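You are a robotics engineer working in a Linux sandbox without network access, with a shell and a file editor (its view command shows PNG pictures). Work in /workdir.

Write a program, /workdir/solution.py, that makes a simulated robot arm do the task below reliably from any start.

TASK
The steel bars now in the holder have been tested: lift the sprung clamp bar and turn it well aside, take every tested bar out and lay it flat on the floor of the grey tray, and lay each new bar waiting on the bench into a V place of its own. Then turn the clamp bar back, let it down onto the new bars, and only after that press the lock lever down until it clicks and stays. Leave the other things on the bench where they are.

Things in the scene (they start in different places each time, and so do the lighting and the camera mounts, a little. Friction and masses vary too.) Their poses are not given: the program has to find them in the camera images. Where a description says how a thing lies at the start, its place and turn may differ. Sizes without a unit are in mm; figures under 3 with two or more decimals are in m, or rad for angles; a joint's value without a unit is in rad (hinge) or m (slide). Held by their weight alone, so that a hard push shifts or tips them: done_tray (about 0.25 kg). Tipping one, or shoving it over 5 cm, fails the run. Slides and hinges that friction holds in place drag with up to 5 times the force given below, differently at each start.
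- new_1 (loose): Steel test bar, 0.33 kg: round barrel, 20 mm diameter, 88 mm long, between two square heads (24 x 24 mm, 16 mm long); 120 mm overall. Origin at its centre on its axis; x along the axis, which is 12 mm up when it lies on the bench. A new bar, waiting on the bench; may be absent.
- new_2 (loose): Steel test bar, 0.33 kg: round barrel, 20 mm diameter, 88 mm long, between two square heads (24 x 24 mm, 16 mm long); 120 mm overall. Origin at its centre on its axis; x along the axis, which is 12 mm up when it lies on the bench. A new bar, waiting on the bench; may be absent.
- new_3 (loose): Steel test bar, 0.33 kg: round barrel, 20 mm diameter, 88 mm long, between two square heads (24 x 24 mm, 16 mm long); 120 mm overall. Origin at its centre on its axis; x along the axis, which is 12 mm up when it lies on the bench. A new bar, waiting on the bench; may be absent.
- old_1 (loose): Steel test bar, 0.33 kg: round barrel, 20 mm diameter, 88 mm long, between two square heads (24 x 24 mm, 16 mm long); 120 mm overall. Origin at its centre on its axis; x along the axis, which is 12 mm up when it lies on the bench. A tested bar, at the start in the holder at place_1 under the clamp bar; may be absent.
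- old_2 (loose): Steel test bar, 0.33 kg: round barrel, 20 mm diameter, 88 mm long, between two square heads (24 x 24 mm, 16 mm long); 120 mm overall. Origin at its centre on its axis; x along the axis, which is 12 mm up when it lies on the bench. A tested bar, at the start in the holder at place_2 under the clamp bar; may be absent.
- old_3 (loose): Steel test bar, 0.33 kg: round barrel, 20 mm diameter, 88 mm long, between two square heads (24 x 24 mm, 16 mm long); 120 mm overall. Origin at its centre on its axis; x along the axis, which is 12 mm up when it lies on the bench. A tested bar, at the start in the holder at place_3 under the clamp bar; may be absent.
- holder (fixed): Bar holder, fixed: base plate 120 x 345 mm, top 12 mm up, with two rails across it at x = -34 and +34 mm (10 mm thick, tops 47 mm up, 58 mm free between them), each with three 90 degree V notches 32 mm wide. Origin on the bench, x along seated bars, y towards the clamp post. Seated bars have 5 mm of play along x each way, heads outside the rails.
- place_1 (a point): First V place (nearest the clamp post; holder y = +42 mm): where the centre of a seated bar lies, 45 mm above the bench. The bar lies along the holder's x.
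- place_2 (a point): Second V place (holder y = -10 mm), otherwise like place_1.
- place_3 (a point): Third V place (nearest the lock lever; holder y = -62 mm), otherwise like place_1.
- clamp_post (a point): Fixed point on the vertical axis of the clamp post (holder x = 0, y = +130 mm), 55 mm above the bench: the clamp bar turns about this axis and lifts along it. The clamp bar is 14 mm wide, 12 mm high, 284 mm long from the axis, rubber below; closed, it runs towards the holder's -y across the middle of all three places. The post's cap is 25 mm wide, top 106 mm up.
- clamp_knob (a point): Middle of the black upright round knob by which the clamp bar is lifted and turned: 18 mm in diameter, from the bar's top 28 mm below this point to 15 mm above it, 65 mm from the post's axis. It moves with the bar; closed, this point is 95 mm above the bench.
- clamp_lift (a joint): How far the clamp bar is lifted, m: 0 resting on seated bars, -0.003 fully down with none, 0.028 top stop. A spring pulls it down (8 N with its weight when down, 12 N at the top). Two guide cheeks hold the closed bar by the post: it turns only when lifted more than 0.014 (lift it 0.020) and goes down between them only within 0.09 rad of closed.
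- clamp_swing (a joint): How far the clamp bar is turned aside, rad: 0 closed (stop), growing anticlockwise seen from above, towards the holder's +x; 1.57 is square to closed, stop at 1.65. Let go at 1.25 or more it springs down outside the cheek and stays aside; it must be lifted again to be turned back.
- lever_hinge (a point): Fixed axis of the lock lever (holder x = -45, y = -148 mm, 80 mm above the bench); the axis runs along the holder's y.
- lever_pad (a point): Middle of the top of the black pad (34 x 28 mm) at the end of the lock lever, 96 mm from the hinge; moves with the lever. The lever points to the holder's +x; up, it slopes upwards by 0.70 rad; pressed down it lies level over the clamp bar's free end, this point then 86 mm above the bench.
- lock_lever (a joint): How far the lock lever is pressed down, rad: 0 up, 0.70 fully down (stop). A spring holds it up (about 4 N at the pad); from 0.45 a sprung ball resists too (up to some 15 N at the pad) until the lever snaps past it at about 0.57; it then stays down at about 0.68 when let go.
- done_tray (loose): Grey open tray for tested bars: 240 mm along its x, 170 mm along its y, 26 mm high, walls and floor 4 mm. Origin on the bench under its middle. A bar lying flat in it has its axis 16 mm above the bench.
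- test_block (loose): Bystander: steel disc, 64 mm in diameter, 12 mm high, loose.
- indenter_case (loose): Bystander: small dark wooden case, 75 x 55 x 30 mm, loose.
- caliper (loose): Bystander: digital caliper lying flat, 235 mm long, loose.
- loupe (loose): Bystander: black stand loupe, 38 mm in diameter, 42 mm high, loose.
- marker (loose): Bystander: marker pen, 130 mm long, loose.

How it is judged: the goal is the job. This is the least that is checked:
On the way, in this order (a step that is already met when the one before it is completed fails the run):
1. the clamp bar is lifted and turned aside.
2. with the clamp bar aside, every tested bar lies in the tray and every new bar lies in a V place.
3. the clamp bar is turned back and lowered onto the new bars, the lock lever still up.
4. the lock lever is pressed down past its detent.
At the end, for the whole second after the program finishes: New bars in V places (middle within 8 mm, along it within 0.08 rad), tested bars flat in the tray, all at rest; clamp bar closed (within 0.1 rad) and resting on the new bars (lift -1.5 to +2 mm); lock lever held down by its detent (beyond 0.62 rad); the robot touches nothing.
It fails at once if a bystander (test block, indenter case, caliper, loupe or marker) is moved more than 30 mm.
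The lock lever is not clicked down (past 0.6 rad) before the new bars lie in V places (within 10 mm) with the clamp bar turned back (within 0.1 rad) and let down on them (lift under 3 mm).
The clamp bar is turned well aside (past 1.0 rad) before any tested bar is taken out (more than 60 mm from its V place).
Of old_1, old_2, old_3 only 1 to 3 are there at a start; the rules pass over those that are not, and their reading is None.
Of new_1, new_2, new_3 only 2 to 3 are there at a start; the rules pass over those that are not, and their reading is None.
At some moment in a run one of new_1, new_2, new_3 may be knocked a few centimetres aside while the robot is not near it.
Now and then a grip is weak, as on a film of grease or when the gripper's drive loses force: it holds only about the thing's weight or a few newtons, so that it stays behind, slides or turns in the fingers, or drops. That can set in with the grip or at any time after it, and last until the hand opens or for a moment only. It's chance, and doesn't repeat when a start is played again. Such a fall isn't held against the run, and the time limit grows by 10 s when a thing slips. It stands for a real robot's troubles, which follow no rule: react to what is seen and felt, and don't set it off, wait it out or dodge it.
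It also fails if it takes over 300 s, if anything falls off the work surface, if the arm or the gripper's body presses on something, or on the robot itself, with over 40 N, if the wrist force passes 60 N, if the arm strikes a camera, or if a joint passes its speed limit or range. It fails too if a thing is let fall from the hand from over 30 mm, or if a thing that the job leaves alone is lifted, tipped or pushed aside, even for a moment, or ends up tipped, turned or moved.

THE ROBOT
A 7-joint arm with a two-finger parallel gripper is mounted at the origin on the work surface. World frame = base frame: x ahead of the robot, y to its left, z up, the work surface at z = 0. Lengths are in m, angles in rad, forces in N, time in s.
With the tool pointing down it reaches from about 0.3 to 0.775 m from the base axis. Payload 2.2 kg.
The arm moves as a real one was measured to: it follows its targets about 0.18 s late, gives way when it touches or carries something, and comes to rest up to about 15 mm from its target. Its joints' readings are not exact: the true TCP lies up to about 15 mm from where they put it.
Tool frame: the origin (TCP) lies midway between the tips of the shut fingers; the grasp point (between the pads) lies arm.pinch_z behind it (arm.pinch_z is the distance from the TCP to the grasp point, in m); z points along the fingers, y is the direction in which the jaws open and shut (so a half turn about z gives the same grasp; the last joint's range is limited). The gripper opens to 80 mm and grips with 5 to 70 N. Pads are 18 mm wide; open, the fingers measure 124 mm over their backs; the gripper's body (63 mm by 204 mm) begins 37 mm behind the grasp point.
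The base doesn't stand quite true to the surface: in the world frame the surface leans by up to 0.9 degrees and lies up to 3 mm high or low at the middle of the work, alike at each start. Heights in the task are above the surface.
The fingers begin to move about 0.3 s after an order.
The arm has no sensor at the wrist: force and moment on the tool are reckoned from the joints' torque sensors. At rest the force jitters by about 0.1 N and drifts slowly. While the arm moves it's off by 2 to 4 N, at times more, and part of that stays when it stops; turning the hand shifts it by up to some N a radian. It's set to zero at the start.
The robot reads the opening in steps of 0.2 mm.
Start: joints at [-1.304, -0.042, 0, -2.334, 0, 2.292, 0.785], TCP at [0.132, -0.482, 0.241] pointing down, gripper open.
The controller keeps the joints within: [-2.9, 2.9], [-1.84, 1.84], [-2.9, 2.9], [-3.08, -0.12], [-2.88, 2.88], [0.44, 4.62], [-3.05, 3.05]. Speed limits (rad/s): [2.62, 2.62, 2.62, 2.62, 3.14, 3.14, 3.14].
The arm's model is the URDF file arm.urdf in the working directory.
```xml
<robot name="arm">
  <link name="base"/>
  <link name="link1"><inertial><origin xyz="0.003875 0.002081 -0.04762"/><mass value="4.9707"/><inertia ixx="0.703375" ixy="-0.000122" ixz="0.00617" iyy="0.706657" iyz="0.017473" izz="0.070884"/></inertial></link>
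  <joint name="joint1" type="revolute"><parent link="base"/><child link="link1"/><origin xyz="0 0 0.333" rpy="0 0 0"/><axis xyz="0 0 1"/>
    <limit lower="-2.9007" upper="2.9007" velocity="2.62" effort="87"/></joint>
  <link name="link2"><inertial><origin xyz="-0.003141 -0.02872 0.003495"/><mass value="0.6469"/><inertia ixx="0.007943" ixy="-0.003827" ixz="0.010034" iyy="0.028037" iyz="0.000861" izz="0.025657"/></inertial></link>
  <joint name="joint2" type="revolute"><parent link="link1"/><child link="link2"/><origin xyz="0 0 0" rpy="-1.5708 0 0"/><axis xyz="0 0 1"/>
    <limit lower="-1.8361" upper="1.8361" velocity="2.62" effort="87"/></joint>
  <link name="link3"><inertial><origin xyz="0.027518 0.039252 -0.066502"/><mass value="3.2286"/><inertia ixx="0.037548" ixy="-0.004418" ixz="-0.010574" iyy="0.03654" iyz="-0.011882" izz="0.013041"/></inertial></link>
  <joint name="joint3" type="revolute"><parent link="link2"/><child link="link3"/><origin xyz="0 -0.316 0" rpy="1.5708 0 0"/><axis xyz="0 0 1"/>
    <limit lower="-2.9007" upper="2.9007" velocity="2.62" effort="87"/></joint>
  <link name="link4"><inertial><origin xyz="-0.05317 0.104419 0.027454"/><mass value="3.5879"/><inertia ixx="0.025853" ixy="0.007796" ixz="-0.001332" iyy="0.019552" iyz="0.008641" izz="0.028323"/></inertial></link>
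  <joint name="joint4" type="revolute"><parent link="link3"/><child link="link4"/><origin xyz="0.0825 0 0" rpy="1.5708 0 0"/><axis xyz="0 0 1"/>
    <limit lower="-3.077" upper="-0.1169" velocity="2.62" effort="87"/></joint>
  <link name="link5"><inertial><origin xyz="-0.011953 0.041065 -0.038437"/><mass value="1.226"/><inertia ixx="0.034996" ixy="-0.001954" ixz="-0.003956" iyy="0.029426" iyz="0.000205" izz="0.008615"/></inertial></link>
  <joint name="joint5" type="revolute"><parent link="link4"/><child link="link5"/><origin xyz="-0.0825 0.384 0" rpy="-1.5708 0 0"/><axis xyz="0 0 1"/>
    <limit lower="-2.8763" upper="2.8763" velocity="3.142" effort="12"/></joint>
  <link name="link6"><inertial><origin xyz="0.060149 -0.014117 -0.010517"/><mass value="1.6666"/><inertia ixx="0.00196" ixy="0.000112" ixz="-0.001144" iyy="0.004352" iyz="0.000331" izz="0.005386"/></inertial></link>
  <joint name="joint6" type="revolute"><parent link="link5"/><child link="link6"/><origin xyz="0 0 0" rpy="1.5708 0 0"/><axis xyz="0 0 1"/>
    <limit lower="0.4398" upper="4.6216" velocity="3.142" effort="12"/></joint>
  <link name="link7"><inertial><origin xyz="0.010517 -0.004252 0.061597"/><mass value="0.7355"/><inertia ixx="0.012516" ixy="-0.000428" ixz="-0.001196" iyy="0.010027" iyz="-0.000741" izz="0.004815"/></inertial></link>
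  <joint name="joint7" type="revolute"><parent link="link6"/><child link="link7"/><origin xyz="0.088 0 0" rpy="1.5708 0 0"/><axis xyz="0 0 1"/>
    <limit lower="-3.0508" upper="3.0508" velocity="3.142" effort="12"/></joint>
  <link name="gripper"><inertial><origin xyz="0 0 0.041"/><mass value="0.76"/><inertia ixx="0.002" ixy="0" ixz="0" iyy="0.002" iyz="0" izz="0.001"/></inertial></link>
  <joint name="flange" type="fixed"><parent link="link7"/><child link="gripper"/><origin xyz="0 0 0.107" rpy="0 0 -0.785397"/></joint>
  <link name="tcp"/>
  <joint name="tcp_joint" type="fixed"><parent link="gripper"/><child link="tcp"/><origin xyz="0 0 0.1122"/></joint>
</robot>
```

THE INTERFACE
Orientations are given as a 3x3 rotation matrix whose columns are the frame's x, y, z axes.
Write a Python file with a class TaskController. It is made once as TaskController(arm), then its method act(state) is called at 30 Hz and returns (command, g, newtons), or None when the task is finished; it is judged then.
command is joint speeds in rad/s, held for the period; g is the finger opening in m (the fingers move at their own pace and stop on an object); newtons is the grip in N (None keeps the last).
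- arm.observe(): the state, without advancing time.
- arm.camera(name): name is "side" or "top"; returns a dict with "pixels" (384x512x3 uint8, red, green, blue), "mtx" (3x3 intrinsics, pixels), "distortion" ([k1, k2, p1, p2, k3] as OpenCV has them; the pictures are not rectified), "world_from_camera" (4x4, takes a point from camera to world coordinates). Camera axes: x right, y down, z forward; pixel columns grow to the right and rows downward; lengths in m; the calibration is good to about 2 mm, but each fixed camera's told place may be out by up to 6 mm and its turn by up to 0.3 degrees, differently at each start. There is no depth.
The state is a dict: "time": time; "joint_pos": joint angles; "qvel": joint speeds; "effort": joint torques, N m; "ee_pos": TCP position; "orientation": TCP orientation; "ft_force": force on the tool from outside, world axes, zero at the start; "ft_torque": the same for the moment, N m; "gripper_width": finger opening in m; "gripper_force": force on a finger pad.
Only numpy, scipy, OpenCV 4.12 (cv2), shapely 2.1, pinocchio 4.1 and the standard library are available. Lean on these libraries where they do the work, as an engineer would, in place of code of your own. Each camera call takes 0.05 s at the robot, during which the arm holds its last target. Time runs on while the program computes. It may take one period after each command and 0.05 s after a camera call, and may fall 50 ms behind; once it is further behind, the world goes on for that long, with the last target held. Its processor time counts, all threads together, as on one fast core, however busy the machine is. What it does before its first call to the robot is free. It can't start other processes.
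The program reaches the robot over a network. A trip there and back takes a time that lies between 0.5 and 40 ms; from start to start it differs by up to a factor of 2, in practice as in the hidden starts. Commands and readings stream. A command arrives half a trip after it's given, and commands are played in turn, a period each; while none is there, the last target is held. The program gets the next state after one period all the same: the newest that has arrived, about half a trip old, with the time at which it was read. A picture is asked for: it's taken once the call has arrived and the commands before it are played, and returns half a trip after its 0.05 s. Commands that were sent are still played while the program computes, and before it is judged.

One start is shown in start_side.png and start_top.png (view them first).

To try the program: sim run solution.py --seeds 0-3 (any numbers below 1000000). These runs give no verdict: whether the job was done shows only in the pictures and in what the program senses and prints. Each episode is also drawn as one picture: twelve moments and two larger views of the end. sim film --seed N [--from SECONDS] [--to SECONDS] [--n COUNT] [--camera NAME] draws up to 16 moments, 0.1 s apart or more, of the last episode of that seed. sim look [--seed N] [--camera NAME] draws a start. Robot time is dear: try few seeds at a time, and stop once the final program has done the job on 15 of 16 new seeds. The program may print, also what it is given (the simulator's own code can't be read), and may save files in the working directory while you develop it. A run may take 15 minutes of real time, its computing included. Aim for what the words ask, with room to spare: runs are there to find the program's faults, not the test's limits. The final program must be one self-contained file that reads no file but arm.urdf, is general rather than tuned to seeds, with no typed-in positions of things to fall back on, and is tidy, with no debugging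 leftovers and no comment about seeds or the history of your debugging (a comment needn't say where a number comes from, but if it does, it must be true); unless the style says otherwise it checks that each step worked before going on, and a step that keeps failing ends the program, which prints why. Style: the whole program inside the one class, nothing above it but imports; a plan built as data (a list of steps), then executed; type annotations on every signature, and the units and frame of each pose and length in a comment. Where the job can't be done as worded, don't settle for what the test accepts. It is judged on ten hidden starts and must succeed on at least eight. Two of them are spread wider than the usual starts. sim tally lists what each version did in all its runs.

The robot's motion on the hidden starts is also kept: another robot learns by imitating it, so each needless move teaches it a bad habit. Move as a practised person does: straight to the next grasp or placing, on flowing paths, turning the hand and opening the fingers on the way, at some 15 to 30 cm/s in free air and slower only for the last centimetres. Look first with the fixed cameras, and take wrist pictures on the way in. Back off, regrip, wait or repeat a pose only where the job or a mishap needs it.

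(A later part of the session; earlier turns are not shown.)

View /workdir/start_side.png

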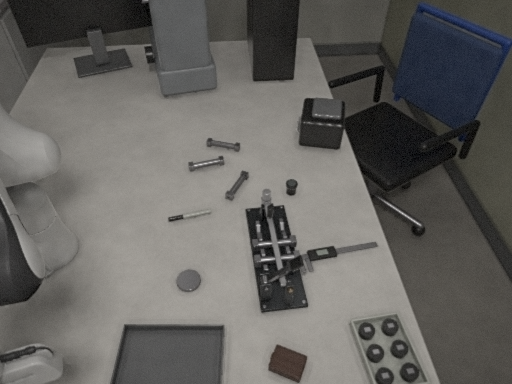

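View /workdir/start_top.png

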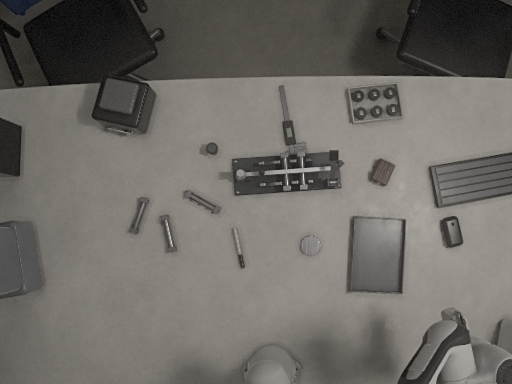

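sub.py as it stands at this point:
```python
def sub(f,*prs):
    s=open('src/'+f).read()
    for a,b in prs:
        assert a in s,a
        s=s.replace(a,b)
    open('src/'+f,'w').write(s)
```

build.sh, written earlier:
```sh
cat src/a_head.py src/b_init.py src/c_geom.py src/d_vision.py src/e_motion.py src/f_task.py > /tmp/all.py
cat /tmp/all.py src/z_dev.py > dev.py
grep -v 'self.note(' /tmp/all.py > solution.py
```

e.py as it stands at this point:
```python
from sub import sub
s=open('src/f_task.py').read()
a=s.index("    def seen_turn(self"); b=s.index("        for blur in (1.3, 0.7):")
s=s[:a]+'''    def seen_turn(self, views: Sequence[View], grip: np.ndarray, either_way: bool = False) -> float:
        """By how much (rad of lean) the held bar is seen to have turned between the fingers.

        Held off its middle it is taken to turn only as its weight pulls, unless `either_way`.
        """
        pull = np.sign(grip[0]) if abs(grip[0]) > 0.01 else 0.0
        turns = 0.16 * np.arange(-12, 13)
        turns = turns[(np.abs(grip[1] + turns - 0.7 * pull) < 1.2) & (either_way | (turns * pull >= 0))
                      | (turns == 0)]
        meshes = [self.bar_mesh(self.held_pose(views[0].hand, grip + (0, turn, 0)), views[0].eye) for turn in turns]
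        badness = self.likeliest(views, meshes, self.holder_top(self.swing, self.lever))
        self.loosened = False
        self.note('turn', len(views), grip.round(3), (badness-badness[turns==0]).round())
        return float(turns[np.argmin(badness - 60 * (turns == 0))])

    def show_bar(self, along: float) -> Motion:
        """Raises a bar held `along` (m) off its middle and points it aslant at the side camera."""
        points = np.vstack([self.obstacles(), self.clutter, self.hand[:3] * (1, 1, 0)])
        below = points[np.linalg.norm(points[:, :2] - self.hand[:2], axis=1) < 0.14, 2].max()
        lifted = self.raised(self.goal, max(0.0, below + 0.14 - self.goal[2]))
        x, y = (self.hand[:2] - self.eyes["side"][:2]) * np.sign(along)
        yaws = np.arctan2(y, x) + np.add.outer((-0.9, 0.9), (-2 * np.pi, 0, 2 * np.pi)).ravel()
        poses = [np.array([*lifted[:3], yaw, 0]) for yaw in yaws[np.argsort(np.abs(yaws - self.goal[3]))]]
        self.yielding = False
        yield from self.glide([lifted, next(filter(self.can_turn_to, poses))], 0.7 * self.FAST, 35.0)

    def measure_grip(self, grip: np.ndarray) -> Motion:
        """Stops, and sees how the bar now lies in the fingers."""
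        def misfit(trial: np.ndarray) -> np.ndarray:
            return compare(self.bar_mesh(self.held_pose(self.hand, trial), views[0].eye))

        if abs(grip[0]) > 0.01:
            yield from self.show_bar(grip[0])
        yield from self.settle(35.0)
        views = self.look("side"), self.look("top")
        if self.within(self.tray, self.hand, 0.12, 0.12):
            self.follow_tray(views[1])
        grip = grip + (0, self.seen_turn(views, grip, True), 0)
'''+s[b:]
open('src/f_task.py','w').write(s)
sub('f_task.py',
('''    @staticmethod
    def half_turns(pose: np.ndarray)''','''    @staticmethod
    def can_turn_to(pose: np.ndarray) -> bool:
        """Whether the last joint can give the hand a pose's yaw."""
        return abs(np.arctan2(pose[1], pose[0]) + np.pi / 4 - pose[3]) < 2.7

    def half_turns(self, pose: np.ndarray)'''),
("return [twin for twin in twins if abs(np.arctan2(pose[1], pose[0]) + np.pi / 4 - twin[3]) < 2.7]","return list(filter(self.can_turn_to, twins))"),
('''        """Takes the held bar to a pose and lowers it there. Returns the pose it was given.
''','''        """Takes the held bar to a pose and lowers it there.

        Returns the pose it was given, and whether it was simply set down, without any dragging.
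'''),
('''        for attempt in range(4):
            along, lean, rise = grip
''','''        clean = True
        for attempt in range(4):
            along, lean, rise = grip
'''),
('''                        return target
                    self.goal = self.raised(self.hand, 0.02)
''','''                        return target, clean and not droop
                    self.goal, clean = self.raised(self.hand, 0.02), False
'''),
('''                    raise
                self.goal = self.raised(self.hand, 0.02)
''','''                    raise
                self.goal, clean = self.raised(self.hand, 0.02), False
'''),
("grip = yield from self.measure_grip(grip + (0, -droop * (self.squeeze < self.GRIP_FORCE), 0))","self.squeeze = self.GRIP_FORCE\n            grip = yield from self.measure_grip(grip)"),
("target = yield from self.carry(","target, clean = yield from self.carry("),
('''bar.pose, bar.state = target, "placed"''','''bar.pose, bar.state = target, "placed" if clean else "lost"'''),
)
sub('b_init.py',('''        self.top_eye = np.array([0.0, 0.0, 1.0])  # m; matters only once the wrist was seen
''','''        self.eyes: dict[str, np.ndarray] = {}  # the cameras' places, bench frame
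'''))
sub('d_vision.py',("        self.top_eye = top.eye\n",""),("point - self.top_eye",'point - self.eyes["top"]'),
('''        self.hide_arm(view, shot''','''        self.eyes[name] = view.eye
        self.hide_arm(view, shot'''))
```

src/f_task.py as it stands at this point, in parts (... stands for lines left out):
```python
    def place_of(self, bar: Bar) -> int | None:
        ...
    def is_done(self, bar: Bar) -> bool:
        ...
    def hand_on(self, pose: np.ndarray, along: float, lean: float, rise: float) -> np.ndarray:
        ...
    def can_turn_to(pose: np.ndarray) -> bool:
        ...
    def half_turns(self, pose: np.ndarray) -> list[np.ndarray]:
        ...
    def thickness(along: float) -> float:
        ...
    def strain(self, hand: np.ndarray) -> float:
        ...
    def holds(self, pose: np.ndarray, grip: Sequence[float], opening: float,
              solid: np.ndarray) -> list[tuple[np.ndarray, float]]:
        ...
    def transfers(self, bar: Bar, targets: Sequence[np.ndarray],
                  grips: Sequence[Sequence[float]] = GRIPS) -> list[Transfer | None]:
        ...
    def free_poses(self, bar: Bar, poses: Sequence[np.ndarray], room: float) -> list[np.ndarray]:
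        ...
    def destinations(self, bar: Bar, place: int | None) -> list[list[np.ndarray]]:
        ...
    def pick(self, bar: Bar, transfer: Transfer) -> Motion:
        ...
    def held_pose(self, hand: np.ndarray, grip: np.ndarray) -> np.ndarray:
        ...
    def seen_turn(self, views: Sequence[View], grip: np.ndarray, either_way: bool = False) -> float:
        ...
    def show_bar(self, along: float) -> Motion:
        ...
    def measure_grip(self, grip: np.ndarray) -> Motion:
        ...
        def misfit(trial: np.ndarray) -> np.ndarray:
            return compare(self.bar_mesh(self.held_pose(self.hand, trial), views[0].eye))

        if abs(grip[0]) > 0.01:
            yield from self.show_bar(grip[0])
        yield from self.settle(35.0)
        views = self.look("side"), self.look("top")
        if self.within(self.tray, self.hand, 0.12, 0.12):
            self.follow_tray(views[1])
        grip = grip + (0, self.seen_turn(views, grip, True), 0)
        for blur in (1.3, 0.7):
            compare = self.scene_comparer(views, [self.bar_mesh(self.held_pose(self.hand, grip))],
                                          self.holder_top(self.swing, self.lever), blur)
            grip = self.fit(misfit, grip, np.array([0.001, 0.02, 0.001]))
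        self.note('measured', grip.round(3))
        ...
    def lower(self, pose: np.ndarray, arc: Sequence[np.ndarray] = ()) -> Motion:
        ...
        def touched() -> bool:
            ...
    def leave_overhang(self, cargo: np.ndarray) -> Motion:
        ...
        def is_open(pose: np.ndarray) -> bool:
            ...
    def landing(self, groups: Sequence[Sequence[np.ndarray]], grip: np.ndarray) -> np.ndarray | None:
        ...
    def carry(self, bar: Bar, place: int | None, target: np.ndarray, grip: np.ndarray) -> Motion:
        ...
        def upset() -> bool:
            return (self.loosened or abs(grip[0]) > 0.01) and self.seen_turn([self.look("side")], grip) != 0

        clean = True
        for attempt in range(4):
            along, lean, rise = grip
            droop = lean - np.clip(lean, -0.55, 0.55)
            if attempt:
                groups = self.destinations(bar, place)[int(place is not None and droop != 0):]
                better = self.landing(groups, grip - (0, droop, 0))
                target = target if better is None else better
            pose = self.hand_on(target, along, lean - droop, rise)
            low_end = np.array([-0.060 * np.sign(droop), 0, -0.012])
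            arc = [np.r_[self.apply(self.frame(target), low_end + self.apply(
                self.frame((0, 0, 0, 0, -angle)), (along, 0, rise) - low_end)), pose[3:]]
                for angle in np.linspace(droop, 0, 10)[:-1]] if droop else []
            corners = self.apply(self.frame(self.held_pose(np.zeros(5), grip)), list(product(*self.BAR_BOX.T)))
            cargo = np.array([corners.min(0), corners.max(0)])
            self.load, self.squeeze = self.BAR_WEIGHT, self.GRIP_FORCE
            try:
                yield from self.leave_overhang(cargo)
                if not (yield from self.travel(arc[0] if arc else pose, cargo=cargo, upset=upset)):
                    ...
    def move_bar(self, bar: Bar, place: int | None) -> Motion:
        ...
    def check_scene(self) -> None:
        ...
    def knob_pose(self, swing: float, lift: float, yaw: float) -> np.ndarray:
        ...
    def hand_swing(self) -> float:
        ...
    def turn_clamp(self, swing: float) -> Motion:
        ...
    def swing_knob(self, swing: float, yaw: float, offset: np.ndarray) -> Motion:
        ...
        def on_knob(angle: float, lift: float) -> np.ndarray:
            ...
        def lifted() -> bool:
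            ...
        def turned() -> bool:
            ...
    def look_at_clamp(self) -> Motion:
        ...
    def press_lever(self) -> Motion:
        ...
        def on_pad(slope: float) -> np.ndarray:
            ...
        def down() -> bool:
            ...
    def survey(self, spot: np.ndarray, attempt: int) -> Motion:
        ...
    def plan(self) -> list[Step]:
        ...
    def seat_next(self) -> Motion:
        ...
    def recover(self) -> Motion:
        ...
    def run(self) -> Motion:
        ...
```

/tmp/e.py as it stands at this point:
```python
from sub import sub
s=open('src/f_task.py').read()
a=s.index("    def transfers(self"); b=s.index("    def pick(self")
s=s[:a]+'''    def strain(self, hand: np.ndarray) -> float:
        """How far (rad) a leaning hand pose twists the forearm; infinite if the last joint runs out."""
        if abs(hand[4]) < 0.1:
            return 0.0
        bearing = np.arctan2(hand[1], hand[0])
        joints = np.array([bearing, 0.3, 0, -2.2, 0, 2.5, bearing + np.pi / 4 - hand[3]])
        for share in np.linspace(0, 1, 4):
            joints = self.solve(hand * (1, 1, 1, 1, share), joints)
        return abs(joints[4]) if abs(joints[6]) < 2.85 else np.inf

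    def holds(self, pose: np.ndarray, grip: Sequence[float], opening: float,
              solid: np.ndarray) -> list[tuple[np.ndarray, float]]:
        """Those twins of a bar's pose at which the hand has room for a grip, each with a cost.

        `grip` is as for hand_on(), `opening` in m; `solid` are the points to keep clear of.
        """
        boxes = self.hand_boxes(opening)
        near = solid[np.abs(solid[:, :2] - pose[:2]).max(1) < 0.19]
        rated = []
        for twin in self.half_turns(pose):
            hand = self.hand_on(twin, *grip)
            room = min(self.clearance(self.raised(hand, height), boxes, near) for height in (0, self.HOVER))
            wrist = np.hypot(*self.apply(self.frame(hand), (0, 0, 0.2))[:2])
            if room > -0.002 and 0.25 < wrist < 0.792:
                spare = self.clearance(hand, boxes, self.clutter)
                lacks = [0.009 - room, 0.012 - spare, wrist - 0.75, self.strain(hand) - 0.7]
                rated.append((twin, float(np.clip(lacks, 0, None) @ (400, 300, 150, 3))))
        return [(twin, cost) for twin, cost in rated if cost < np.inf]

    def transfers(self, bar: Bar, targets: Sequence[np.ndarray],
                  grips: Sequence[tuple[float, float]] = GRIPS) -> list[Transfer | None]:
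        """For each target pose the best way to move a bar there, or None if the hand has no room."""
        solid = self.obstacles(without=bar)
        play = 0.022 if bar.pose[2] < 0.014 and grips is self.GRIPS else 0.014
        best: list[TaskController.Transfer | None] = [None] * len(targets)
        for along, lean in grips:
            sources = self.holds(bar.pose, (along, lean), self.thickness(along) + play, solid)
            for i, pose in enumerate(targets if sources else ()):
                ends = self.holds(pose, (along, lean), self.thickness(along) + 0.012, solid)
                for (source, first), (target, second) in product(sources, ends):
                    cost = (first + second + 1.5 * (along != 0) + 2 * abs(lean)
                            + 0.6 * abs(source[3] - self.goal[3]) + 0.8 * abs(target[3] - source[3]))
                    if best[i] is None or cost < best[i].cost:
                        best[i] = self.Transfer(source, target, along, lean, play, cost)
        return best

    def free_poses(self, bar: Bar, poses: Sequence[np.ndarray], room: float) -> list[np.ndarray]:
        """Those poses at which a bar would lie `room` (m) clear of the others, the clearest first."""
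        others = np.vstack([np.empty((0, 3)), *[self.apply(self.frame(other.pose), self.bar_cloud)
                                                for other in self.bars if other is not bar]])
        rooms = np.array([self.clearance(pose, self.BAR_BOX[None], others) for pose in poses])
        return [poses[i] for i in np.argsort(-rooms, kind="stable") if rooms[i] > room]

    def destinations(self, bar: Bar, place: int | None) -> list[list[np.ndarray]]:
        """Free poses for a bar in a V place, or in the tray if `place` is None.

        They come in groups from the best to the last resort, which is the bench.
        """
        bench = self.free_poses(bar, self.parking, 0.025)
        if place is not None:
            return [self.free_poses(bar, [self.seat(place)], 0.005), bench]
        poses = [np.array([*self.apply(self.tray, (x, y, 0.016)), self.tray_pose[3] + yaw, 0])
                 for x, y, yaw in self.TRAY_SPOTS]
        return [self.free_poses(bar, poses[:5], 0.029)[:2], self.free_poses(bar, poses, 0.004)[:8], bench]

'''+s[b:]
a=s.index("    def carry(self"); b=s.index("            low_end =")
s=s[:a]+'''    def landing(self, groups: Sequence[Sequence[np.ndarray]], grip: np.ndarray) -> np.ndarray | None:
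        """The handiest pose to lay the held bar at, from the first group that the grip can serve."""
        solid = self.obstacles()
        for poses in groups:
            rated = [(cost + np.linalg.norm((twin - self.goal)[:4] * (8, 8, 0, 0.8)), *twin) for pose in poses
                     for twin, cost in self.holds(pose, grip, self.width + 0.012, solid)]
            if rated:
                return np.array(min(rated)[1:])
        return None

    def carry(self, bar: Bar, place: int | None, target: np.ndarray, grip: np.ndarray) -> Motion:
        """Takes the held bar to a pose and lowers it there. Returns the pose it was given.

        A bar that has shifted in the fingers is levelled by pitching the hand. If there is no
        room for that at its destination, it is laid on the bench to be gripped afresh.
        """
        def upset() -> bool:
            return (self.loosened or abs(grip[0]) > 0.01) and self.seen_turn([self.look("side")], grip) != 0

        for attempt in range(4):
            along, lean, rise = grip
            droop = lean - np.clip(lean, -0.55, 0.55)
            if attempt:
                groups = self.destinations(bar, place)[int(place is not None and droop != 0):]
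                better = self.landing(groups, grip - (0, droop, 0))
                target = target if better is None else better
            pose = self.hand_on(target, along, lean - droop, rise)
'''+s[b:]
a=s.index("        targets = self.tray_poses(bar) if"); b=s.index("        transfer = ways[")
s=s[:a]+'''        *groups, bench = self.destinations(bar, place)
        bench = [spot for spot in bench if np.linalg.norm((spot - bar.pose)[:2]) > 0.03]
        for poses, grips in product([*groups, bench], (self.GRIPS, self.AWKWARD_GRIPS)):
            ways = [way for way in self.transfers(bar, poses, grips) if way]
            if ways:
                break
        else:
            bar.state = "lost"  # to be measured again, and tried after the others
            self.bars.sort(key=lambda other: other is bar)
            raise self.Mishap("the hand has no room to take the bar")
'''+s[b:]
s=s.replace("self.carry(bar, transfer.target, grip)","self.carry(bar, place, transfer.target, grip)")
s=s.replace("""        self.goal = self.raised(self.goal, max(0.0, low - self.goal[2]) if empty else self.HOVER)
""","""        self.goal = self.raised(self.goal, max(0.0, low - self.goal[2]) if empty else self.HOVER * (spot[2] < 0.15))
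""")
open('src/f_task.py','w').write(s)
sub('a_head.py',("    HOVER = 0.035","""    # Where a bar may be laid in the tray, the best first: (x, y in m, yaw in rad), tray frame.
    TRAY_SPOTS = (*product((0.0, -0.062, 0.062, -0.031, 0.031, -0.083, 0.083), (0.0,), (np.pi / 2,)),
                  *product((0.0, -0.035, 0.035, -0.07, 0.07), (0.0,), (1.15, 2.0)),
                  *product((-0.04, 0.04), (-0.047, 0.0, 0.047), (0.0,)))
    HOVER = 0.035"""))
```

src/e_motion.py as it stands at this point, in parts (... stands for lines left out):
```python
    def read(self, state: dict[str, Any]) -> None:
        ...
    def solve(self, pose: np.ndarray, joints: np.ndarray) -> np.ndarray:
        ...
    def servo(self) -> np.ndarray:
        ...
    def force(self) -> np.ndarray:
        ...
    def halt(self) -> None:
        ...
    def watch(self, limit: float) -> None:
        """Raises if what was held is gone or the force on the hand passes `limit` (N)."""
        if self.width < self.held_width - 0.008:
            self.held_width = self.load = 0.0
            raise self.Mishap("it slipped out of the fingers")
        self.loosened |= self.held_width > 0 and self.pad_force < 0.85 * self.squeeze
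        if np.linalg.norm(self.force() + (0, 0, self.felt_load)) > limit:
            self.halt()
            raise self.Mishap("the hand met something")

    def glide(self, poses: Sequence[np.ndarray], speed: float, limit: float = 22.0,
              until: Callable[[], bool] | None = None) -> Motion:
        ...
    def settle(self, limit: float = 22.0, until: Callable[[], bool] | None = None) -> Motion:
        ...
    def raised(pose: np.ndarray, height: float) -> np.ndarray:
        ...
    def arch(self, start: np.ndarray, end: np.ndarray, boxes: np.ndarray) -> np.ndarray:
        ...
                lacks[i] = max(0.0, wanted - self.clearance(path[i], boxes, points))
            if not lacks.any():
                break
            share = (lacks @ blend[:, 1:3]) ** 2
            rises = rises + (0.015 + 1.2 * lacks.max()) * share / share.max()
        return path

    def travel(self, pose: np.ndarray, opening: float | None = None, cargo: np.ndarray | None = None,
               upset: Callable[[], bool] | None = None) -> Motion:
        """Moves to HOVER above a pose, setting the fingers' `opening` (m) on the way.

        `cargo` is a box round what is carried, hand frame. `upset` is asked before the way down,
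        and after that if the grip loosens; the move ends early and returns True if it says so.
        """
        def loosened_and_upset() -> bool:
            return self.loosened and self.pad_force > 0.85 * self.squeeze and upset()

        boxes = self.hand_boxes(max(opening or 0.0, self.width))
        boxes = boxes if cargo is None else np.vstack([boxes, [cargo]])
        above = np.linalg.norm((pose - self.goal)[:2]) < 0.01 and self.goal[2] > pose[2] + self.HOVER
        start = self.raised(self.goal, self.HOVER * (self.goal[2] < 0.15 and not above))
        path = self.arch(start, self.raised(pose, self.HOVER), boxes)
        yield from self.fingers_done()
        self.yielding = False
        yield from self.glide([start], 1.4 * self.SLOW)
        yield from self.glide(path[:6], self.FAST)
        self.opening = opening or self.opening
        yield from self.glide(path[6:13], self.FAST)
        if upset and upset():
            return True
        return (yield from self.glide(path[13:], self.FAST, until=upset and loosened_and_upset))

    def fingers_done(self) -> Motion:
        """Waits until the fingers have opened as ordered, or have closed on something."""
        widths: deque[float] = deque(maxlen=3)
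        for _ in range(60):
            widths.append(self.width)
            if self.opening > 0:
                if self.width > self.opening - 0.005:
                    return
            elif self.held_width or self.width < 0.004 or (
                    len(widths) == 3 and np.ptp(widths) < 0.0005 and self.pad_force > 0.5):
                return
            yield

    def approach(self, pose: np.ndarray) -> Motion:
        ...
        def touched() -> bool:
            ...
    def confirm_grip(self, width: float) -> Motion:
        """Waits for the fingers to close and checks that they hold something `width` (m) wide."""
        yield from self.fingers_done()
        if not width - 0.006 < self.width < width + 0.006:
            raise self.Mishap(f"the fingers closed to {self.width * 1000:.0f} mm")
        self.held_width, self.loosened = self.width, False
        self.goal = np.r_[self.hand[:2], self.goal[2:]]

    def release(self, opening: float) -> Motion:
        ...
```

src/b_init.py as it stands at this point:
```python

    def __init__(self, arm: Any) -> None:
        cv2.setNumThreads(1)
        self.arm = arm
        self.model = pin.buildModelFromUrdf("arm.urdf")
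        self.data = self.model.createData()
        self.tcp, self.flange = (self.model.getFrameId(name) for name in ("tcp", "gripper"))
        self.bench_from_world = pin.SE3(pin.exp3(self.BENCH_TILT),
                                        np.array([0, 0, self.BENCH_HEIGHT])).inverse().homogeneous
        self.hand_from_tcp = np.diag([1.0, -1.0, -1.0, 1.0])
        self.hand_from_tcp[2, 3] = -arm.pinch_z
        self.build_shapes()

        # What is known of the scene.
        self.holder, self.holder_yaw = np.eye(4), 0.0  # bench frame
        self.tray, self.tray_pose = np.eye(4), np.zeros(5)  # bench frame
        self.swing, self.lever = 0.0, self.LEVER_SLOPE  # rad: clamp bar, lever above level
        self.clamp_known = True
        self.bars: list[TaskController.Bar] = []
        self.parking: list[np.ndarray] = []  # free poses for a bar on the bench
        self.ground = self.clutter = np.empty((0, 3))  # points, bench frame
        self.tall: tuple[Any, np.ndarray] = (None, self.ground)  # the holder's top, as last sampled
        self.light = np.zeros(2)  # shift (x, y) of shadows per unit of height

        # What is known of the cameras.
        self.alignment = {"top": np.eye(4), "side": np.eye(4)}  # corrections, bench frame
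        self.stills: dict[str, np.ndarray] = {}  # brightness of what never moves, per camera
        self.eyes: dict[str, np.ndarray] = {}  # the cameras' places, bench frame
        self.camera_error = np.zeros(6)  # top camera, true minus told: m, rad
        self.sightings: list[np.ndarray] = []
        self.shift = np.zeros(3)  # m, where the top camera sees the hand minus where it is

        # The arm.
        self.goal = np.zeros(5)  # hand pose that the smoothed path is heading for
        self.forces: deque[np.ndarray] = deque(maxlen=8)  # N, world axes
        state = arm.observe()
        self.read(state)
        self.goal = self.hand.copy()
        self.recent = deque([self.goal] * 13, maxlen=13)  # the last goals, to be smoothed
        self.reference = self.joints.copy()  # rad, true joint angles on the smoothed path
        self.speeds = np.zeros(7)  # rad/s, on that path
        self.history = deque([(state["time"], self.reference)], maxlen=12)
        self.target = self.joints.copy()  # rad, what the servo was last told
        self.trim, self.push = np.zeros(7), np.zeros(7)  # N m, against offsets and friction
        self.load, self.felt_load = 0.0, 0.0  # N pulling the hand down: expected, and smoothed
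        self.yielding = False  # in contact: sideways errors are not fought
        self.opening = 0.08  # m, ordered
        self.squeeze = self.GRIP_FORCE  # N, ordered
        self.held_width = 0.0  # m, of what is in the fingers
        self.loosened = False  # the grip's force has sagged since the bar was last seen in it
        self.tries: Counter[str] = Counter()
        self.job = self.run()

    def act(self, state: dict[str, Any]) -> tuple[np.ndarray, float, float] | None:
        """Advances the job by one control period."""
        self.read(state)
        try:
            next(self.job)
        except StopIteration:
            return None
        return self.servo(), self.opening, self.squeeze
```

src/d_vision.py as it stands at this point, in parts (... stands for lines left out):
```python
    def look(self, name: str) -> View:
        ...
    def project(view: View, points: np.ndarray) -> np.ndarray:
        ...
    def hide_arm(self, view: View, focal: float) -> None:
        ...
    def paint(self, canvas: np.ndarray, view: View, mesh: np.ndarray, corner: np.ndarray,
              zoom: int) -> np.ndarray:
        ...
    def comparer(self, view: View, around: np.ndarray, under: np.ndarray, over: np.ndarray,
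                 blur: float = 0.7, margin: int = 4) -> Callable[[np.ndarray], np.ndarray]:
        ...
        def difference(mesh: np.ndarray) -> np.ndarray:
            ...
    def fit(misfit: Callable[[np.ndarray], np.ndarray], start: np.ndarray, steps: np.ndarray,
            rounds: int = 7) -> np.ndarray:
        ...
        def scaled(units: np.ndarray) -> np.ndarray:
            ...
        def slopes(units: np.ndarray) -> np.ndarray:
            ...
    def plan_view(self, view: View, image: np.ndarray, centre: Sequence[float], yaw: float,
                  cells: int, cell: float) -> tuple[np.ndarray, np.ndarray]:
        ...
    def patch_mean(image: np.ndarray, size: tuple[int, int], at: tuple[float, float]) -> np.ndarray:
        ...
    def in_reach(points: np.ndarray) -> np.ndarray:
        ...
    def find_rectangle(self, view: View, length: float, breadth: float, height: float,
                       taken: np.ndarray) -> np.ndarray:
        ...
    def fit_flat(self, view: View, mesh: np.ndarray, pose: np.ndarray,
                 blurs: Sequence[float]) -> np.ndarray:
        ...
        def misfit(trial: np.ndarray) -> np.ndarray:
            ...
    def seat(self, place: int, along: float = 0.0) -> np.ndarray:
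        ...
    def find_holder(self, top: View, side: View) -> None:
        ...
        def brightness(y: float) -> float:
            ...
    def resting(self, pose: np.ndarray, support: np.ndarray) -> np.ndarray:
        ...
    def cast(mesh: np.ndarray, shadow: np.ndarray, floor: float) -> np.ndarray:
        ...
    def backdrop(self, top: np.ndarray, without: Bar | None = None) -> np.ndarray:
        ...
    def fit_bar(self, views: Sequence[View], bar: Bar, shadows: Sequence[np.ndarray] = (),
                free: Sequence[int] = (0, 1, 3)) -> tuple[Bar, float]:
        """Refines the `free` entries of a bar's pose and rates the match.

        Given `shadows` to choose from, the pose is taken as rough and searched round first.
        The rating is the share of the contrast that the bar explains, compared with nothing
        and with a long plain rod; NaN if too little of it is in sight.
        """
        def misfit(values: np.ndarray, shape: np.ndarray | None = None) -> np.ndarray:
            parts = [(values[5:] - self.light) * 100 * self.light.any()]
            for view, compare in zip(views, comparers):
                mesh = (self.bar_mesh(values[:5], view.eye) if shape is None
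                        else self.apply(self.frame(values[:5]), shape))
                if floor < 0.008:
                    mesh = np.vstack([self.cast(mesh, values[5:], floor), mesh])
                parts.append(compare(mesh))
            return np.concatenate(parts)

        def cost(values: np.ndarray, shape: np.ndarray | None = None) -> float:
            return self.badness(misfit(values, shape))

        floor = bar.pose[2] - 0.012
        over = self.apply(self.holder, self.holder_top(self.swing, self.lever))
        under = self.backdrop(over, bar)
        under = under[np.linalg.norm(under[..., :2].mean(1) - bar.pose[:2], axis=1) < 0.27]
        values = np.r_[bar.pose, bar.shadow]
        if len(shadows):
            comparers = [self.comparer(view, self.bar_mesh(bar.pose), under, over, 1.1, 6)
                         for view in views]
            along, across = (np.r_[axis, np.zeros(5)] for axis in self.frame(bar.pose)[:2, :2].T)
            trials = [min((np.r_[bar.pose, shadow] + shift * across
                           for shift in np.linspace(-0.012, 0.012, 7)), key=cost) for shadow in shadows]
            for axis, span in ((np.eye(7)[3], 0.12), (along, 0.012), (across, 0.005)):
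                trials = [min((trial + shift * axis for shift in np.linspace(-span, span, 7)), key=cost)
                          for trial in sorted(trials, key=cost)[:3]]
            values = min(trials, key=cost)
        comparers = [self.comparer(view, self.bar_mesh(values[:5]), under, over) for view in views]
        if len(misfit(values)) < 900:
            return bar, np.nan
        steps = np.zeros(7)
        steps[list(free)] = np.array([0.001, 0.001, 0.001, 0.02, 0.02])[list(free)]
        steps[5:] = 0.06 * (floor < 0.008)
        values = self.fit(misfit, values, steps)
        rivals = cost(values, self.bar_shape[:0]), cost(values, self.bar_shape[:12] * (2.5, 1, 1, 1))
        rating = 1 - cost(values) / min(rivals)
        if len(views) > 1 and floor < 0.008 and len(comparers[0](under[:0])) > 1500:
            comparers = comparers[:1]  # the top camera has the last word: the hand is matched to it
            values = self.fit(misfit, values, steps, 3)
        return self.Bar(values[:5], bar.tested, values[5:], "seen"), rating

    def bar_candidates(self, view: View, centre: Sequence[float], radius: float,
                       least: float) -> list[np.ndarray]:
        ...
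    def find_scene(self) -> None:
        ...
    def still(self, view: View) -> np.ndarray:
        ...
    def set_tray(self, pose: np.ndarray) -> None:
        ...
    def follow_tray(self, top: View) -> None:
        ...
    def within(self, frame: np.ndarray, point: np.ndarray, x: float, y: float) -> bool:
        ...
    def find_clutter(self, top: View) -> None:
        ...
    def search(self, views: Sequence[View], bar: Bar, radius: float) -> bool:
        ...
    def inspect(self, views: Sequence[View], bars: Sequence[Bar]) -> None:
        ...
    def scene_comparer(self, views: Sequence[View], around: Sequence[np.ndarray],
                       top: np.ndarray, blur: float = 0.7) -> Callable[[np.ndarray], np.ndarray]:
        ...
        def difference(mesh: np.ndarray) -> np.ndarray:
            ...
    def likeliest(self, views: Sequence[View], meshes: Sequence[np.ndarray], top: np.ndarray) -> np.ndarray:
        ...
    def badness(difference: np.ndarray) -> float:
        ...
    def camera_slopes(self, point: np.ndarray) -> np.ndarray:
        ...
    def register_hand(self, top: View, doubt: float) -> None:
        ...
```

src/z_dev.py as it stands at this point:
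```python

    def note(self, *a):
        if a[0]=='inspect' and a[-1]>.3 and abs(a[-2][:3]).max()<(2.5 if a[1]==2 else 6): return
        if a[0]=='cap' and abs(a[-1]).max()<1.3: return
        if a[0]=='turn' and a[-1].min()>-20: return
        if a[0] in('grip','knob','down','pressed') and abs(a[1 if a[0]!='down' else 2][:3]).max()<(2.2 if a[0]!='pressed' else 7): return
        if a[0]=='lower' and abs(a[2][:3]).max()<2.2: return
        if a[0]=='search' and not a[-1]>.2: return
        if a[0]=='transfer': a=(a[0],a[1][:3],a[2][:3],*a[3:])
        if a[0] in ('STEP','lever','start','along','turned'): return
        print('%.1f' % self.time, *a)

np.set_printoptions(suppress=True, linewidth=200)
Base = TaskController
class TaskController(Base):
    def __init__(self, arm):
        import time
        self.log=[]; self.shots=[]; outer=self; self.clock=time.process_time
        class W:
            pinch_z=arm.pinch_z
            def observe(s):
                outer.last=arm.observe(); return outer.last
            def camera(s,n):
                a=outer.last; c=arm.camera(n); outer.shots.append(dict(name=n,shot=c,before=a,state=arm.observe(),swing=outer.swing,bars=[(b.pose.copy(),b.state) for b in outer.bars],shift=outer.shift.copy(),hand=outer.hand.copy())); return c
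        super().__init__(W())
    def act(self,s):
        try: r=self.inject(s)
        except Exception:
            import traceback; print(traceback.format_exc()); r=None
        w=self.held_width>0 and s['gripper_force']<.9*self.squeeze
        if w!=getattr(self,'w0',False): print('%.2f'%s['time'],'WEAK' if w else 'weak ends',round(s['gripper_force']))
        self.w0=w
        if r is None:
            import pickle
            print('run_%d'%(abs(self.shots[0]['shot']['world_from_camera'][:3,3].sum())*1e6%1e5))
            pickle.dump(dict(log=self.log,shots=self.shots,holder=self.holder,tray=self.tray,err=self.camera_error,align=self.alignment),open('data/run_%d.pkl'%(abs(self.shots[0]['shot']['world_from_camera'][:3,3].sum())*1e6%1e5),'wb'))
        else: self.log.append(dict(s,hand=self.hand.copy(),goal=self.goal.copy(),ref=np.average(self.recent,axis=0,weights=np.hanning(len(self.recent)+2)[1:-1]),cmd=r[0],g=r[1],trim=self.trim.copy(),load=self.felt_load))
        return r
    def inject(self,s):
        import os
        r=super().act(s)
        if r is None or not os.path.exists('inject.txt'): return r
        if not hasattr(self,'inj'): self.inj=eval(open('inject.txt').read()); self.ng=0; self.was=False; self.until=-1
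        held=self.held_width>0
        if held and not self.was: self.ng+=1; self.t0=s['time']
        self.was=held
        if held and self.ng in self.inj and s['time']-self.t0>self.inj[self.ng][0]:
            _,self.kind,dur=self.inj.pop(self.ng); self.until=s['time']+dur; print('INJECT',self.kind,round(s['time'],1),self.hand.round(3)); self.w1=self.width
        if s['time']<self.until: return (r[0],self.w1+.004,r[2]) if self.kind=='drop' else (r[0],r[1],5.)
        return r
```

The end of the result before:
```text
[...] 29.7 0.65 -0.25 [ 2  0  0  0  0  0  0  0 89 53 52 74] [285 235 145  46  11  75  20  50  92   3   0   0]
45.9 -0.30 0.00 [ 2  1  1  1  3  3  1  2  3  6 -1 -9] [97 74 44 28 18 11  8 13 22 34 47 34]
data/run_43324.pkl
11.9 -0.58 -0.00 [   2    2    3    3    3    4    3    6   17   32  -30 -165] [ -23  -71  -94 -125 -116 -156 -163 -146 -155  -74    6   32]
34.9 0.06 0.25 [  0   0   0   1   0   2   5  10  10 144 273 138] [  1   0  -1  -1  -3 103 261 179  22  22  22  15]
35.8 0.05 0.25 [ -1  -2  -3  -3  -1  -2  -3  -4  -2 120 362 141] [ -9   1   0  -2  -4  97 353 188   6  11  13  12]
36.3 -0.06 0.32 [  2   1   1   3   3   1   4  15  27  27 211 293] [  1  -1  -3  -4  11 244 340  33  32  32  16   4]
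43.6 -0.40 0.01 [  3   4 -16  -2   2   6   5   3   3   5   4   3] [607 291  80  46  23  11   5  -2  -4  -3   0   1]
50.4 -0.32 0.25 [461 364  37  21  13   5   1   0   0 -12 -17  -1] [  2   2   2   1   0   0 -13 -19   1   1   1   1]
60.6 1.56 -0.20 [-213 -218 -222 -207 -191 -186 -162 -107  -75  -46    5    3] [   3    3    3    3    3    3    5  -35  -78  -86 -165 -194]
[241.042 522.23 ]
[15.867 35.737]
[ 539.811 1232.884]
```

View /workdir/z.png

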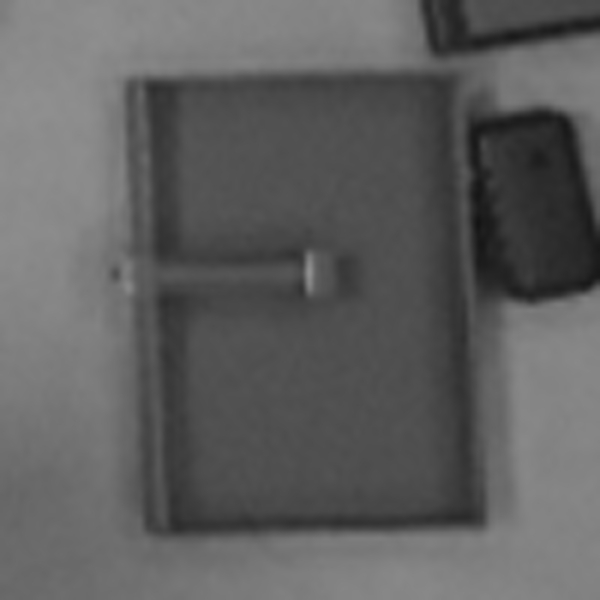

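```bash
cd /workdir && cat > e.py <<'E'
from sub import sub
s=open('src/f_task.py').read()
a=s.index("    def seen_turn(self"); b=s.index("    def show_bar(")
s=s[:a]+'''    def rate_turns(self, views: Sequence[View], grip: np.ndarray) -> tuple[np.ndarray, np.ndarray]:
        """Turns (rad of lean) the held bar may have made, and how much of the pictures each explains."""
        pull = np.sign(grip[0]) if abs(grip[0]) > 0.01 else 0.0
        turns = 0.16 * np.arange(-12, 13)
        turns = turns[(np.abs(grip[1] + turns - 0.9 * pull) < 1.05) | (turns == 0)]
        meshes = [self.bar_mesh(self.held_pose(views[0].hand, grip + (0, turn, 0)), views[0].eye) for turn in turns]
        badness = self.likeliest(views, [*meshes, meshes[0][:0]], self.holder_top(self.swing, self.lever))
        self.loosened, self.firmness = False, self.pad_force
        self.note('turn', views[0].name, grip.round(2), (badness[-1]-badness[:-1])[turns==0].round(), (badness[-1]-badness[:-1]).round().astype(int))
        return turns, badness[-1] - badness[:-1]

    def is_upset(self, grip: np.ndarray, midway: bool) -> bool:
        """Whether the held bar may have turned in the fingers; asked all along its way.

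        Held off its middle, its weight turns it as soon as the grip loosens, and `midway` it
        has to be seen where it should be. A balanced bar is looked at only after a loosening.
        """
        overhung = abs(grip[0]) > 0.01
        if overhung and self.loosened:
            return True
        if not (midway and (overhung or self.loosened)):
            return False
        for name in ("side", "top"):
            turns, gains = self.rate_turns([self.look(name)], grip)
            still, turned = gains[np.abs(turns) < 0.2].max(), gains[np.abs(turns) > 0.2].max()
            if still > max(turned, 30) or turned > max(still, 0) + 150:
                return turned > still
        return True

'''+s[b:]
open('src/f_task.py','w').write(s)
sub('f_task.py',
("self.hand[:3] * (1, 1, 0)])","self.goal[:3] * (1, 1, 0)])"),
("points[:, :2] - self.hand[:2], axis=1) < 0.14, 2]","points[:, :2] - self.goal[:2], axis=1) < 0.13, 2]"),
("below + 0.14 - self","below + 0.135 - self"),
("x, y = (self.hand[:2] - self.eyes","x, y = (self.goal[:2] - self.eyes"),
("        grip = grip + (0, self.seen_turn(views, grip, True), 0)\n","        turns, gains = self.rate_turns(views, grip)\n        grip = grip + (0, turns[gains.argmax()], 0)\n        sliding = 0.001 if abs(grip[0]) < 0.04 else 0.0  # a head is too short to slide along\n"),
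("np.array([0.001, 0.02, 0.001]))\n        self.note('measured'","np.array([sliding, 0.02, 0.001]))\n        self.note('measured'"),
('''        def upset() -> bool:
            return (self.loosened or abs(grip[0]) > 0.01) and self.seen_turn([self.look("side")], grip) != 0

''',''),
("cargo=cargo, upset=upset)","cargo=cargo, upset=partial(self.is_upset, grip))"),
)
s=open('src/e_motion.py').read()
a=s.index("    def travel("); b=s.index("        boxes = self.hand_boxes(max(opening")
s=s[:a]+'''    def travel(self, pose: np.ndarray, opening: float | None = None, cargo: np.ndarray | None = None,
               upset: Callable[[bool], bool] = lambda midway: False) -> Motion:
        """Moves to HOVER above a pose, setting the fingers' `opening` (m) on the way.

        `cargo` is a box round what is carried, hand frame. `upset` is asked every period, and
        once with True before the way down; the move ends early and returns True if it says so.
        """
'''+s[b:]
a=s.index("        yield from self.glide(path[:6]"); b=s.index("    def fingers_done(")
s=s[:a]+'''        glide = partial(self.glide, speed=self.FAST, until=partial(upset, False))
        if (yield from glide(path[:6])):
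            return True
        self.opening = opening or self.opening
        return (yield from glide(path[6:13])) or upset(True) or (yield from glide(path[13:]))

'''+s[b:]
open('src/e_motion.py','w').write(s)
sub('e_motion.py',("self.pad_force < 0.85 * self.squeeze","self.pad_force < 0.45 * min(self.firmness, self.squeeze) - 2"),
("self.held_width, self.loosened = self.width, False","self.held_width, self.loosened, self.firmness = self.width, False, self.GRIP_FORCE"))
sub('b_init.py',('''        self.loosened = False  # the grip's force has sagged since the bar was last seen in it
''','''        self.firmness = self.GRIP_FORCE  # N on the pads when the bar was last seen between them
        self.loosened = False  # that force has sagged since
'''))
sub('d_vision.py',("rating = 1 - cost(values) / min(rivals)","rating = (min(rivals) - cost(values)) / (min(rivals) + 50)"))
sub('z_dev.py',("        if a[0]=='turn' and a[-1].min()>-20: return\n","        if a[0]=='turn' and a[1]=='side' and a[-2][0]>80 and a[-2][0]>=a[-1].max(): return\n        if a[0]=='tray' and abs(a[1][:2]).max()<3: return\n"))
E
python e.py; sh build.sh; grep -n "def fingers_done" -A14 src/e_motion.py | head -5; python tv.py 2>&1 | tail -20 | cut -c1-150; sim run dev.py --seeds 13 | cut -c1-190
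```

```text
168:    def fingers_done(self) -> Motion:
169-        """Waits until the fingers have opened as ordered, or have closed on something."""
170-        widths: deque[float] = deque(maxlen=3)
171-        for _ in range(60):
172-            widths.append(self.width)
  File "/workdir/dev.py", line 671, in find_scene
    self.note('along', round(along*1e3,1))
    ~~~~~~~~~^^^^^^^^^^^^^^^^^^^^^^^^^^^^^
  File "/workdir/tv.py", line 10, in <lambda>
    c=Base(A(pickle.load(open(f'data/s{s}.pkl','rb')))); N=[]; c.note=lambda *a:N.append('%.2f%s'%(a[2],'' if a[1][1]>.17 else '(%.2f,%.2f)'%tuple(a[1
                                                                                                   ~^^^
IndexError: tuple index out of range
"""

The above exception was the direct cause of the following exception:

Traceback (most recent call last):
  File "/workdir/tv.py", line 19, in <module>
    R=Pool(4).map(one,range(16))
IndexError: tuple index out of range
seed 13: ran (121.48 s, 5.86 s of it while the program computed)
  peaks (forces smoothed over 0.04 s; joint_speed as a share of its limit): {'wrist_N': 24.4, 'joint_speed': 0.67}
  printed:
    4.6 cap [ 0.582 -0.009  0.411] [-3.3 -3.5] [-3.3 -3.5]
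    8.8 transfer [ 0.581 -0.032  0.045] [ 0.392 -0.428  0.016] (-0.055, 0.0, 0.002) 4.0
    INJECT weak 11.9 [ 0.518 -0.062  0.114  0.117 -0.001]
    11.94 WEAK 5
    12.44 weak ends 70
    14.1 turn side [-0.05 -0.    0.  ] [-74.] [  13   58  102  370  837 1310 1174  994  616  386  212  108  -74]
    14.1 measured [-0.054 -1.114 -0.002]
    19.2 lower False [ 0.8  0.5  6.5 -5.4 -4. ] [ 2.5 -0.8 10.6] -2.5
    19.6 cap rejected (13.847393989562988, 15.51086711883545) (8.979203224182129, 26.889591217041016)
    23.1 search [ 0.399 -0.426  0.012  1.571  0.   ] [ 0.393 -0.425  0.016  1.564  0.   ] 0.75
    23.1 transfer [0.511 0.398 0.012] [ 0.581 -0.084  0.045] (0.0, 0.0, 0.002) 1.5
    INJECT weak 27.5 [ 0.511  0.397  0.047  2.519 -0.002]
    27.54 WEAK 5
    27.91 weak ends 70
    30.8 transfer [0.313 0.373 0.012] [ 0.581 -0.032  0.045] (0.055, 0.0, 0.002) 4.3
    INJECT weak 36.3 [0.366 0.236 0.143 2.786 0.   ]
    36.41 WEAK 5
    36.84 weak ends 70
    37.3 turn side [ 0.06 -0.    0.  ] [3.] [  3   3   2   1   2   5   5   8  11  15  20  91 271]
    37.3 measured [ 0.056  2.021 -0.005]
    42.5 lower False [ 2.1  1.4 10.3 -4.6  3.2] [0.6 0.4 9.9] -3.3
    42.48 WEAK 15
    42.52 weak ends 70
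    44.3 turn side [ 0.06  2.02 -0.  ] [20.] [ 498  700 1143 1617 1544 1085  486  208   96   18    7   13   20]
    44.3 measured [ 0.056  0.567 -0.004]
    47.4 lower False [ 1.9  1.1  9.3 -3.7  7.2] [1.7 1.5 9. ] -2.5
    47.35 WEAK 15
    47.38 weak ends 70
    49.1 turn side [ 0.06  0.57 -0.  ] [1486.] [ 226  343  491  919 1486 1569 1259  608  220   91    9   -4    9]
    49.1 measured [ 0.056  0.715 -0.009]
    52.3 lower True [ 3.6  2.1 14.4 -2.3  5.6] [ 0.7  2.3 10. ] -2.6
    52.26 WEAK 15
    52.29 weak ends 70
    54.0 measured [ 0.056  0.69  -0.009]
    At 58.1 s, trying to seat a new bar: the bar does not go down into its place.
    62.4 inspect 2 False seen [0.614 0.384 0.012 2.265 0.   ] [0.6 5.  0.  5.6 0. ] -0.04
    62.4 search [0.629 0.447 0.012 2.225 0.   ] [0.627 0.443 0.012 2.272 0.   ] 0.7
    62.4 search [0.524 0.398 0.012 2.487 0.   ] [0.523 0.396 0.012 2.495 0.   ] 0.69
    62.4 transfer [0.523 0.396 0.012] [ 0.582 -0.136  0.045] (-0.056, -0.25, 0.002) 4.5
    66.8 grip [-0.5 -0.1 -2.2  1.7  4.5] 23.4 69.97930884361267
    70.7 transfer [0.627 0.443 0.012] [ 0.581 -0.032  0.045] (0.055, 0.0, 0.002) 7.0
    INJECT weak 76.1 [ 0.582  0.44   0.101  2.346 -0.001]
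    76.12 WEAK 5
    76.52 weak ends 70
    77.0 turn side [ 0.06 -0.    0.  ] [21.] [ 21  16  19  35  64  61  36  31  33  27  22  65 170]
    77.0 measured [ 0.056  2.051 -0.003]
    81.9 lower False [ 1.3  1.8  4.3 -2.4  1. ] [ 1.1  0.7 10. ] -1.4
    86.1 search [0.62  0.384 0.012 2.225 0.   ] [0.619 0.383 0.012 2.269 0.   ] 0.71
    86.1 transfer [0.619 0.383 0.012] [ 0.581 -0.032  0.045] (0.055, 0.0, 0.002) 4.2
    INJECT weak 92.2 [ 0.564  0.288  0.132  2.528 -0.002]
    92.25 WEAK 5
    92.85 weak ends 70
    93.2 turn side [ 0.06 -0.    0.  ] [8.] [  8  10  15  18  16  11   8  17  91 301 489 422  79]
    93.2 measured [ 0.056  1.679 -0.002]
    97.7 lower False [ 1.4  1.2  5.4 -2.7  0.2] [0.9 1.3 9.6] -2.4
    102.2 search [0.613 0.374 0.012 2.225 0.   ] [0.62  0.381 0.012 2.267 0.   ] 0.71
    102.2 transfer [0.62  0.381 0.012] [ 0.581 -0.032  0.045] (0.055, 0.0, 0.002) 4.2
    Done: the new bars are clamped and locked, the tested ones lie in the tray.
    run_44017
seed 13 drawn, picture: /workdir/pics/film_56_13.png
1 run
```

View /workdir/pics/film_56_13.png

```bash
cd /workdir && sim film --seed 13 --from 37 --to 52 --n 16 | tail -1; sed -i 's/c.note=lambda \*a:N.append(/c.note=lambda *a:a[0]=="start" and N.append(/' tv.py; python tv.py | cut -c1-150
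```

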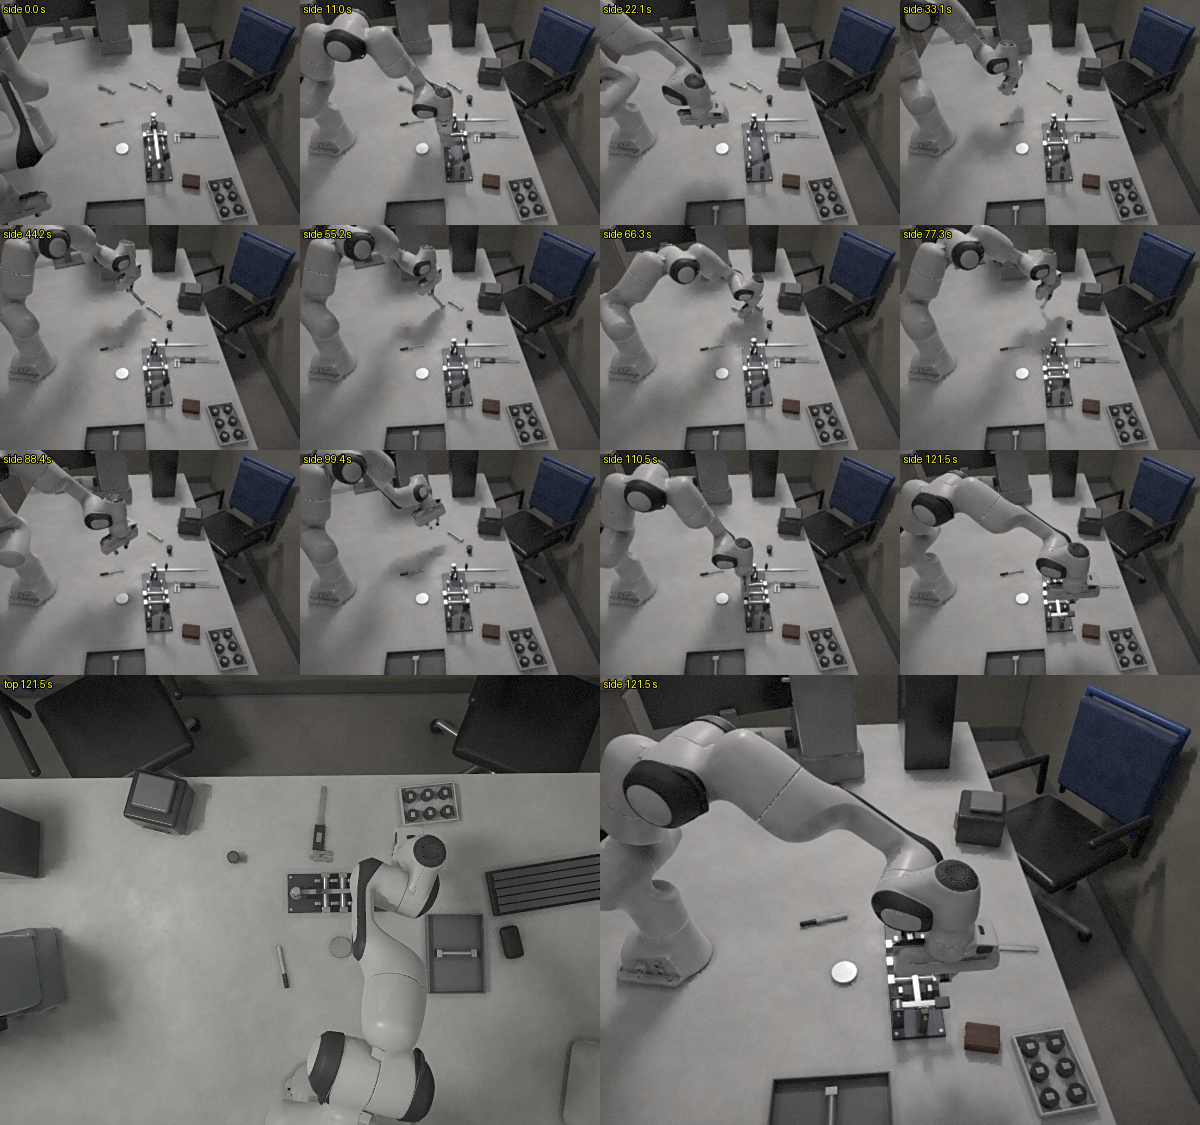

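```text
picture: /workdir/pics/part_1_13.png
0 2.0s [ 0.2 -0.5] new 2 0.63 0.66 0.07(0.39,0.07) 0.03(0.79,-0.04)
1 1.8s [ 0.5 -0.3] new 3 0.68 0.64 0.62
2 2.4s [-0.1 -0.6] new 3 0.58 0.72 0.66
3 2.3s [-0.5 -0.5] new 2 0.60 0.58 0.14(0.33,0.00) 0.26(0.41,-0.57)
4 1.7s [0.7 0.2] new 2 0.67 0.76 0.22(0.41,-0.56) 0.16(0.32,0.16)
5 1.9s [ 0.1 -0.6] new 2 0.64 0.59 0.07(0.39,0.06) -0.01(0.79,-0.07)
6 1.7s [0.6 0.1] new 2 0.69 0.67 0.20(0.39,0.04) 0.22(0.42,-0.57)
7 2.2s [-0.8 -0.1] new 3 0.74 0.72 0.66
8 1.7s [0.5 0.5] new 2 0.55 0.51 0.14(0.38,0.07)
9 1.7s [ 0.2 -0.5] new 3 0.70 0.68 0.64
10 2.1s [ 0.5 -0.5] new 3 0.66 0.71 0.73
11 2.4s [0.6 0.5] new 2 0.63 0.58 0.09(0.37,0.08)
12 1.8s [-0.1  1. ] new 3 0.66 0.68 0.33(0.41,-0.56) 0.00(0.57,-0.54) 0.16(0.38,0.03) 0.57
13 1.7s [-0.1 -0.4] new 3 0.64 0.69 0.65
14 2.1s [-0.5  0.4] new 3 0.63 0.64 0.72
15 1.5s [-0.3  0.6] new 3 0.63 0.63 0.67
```

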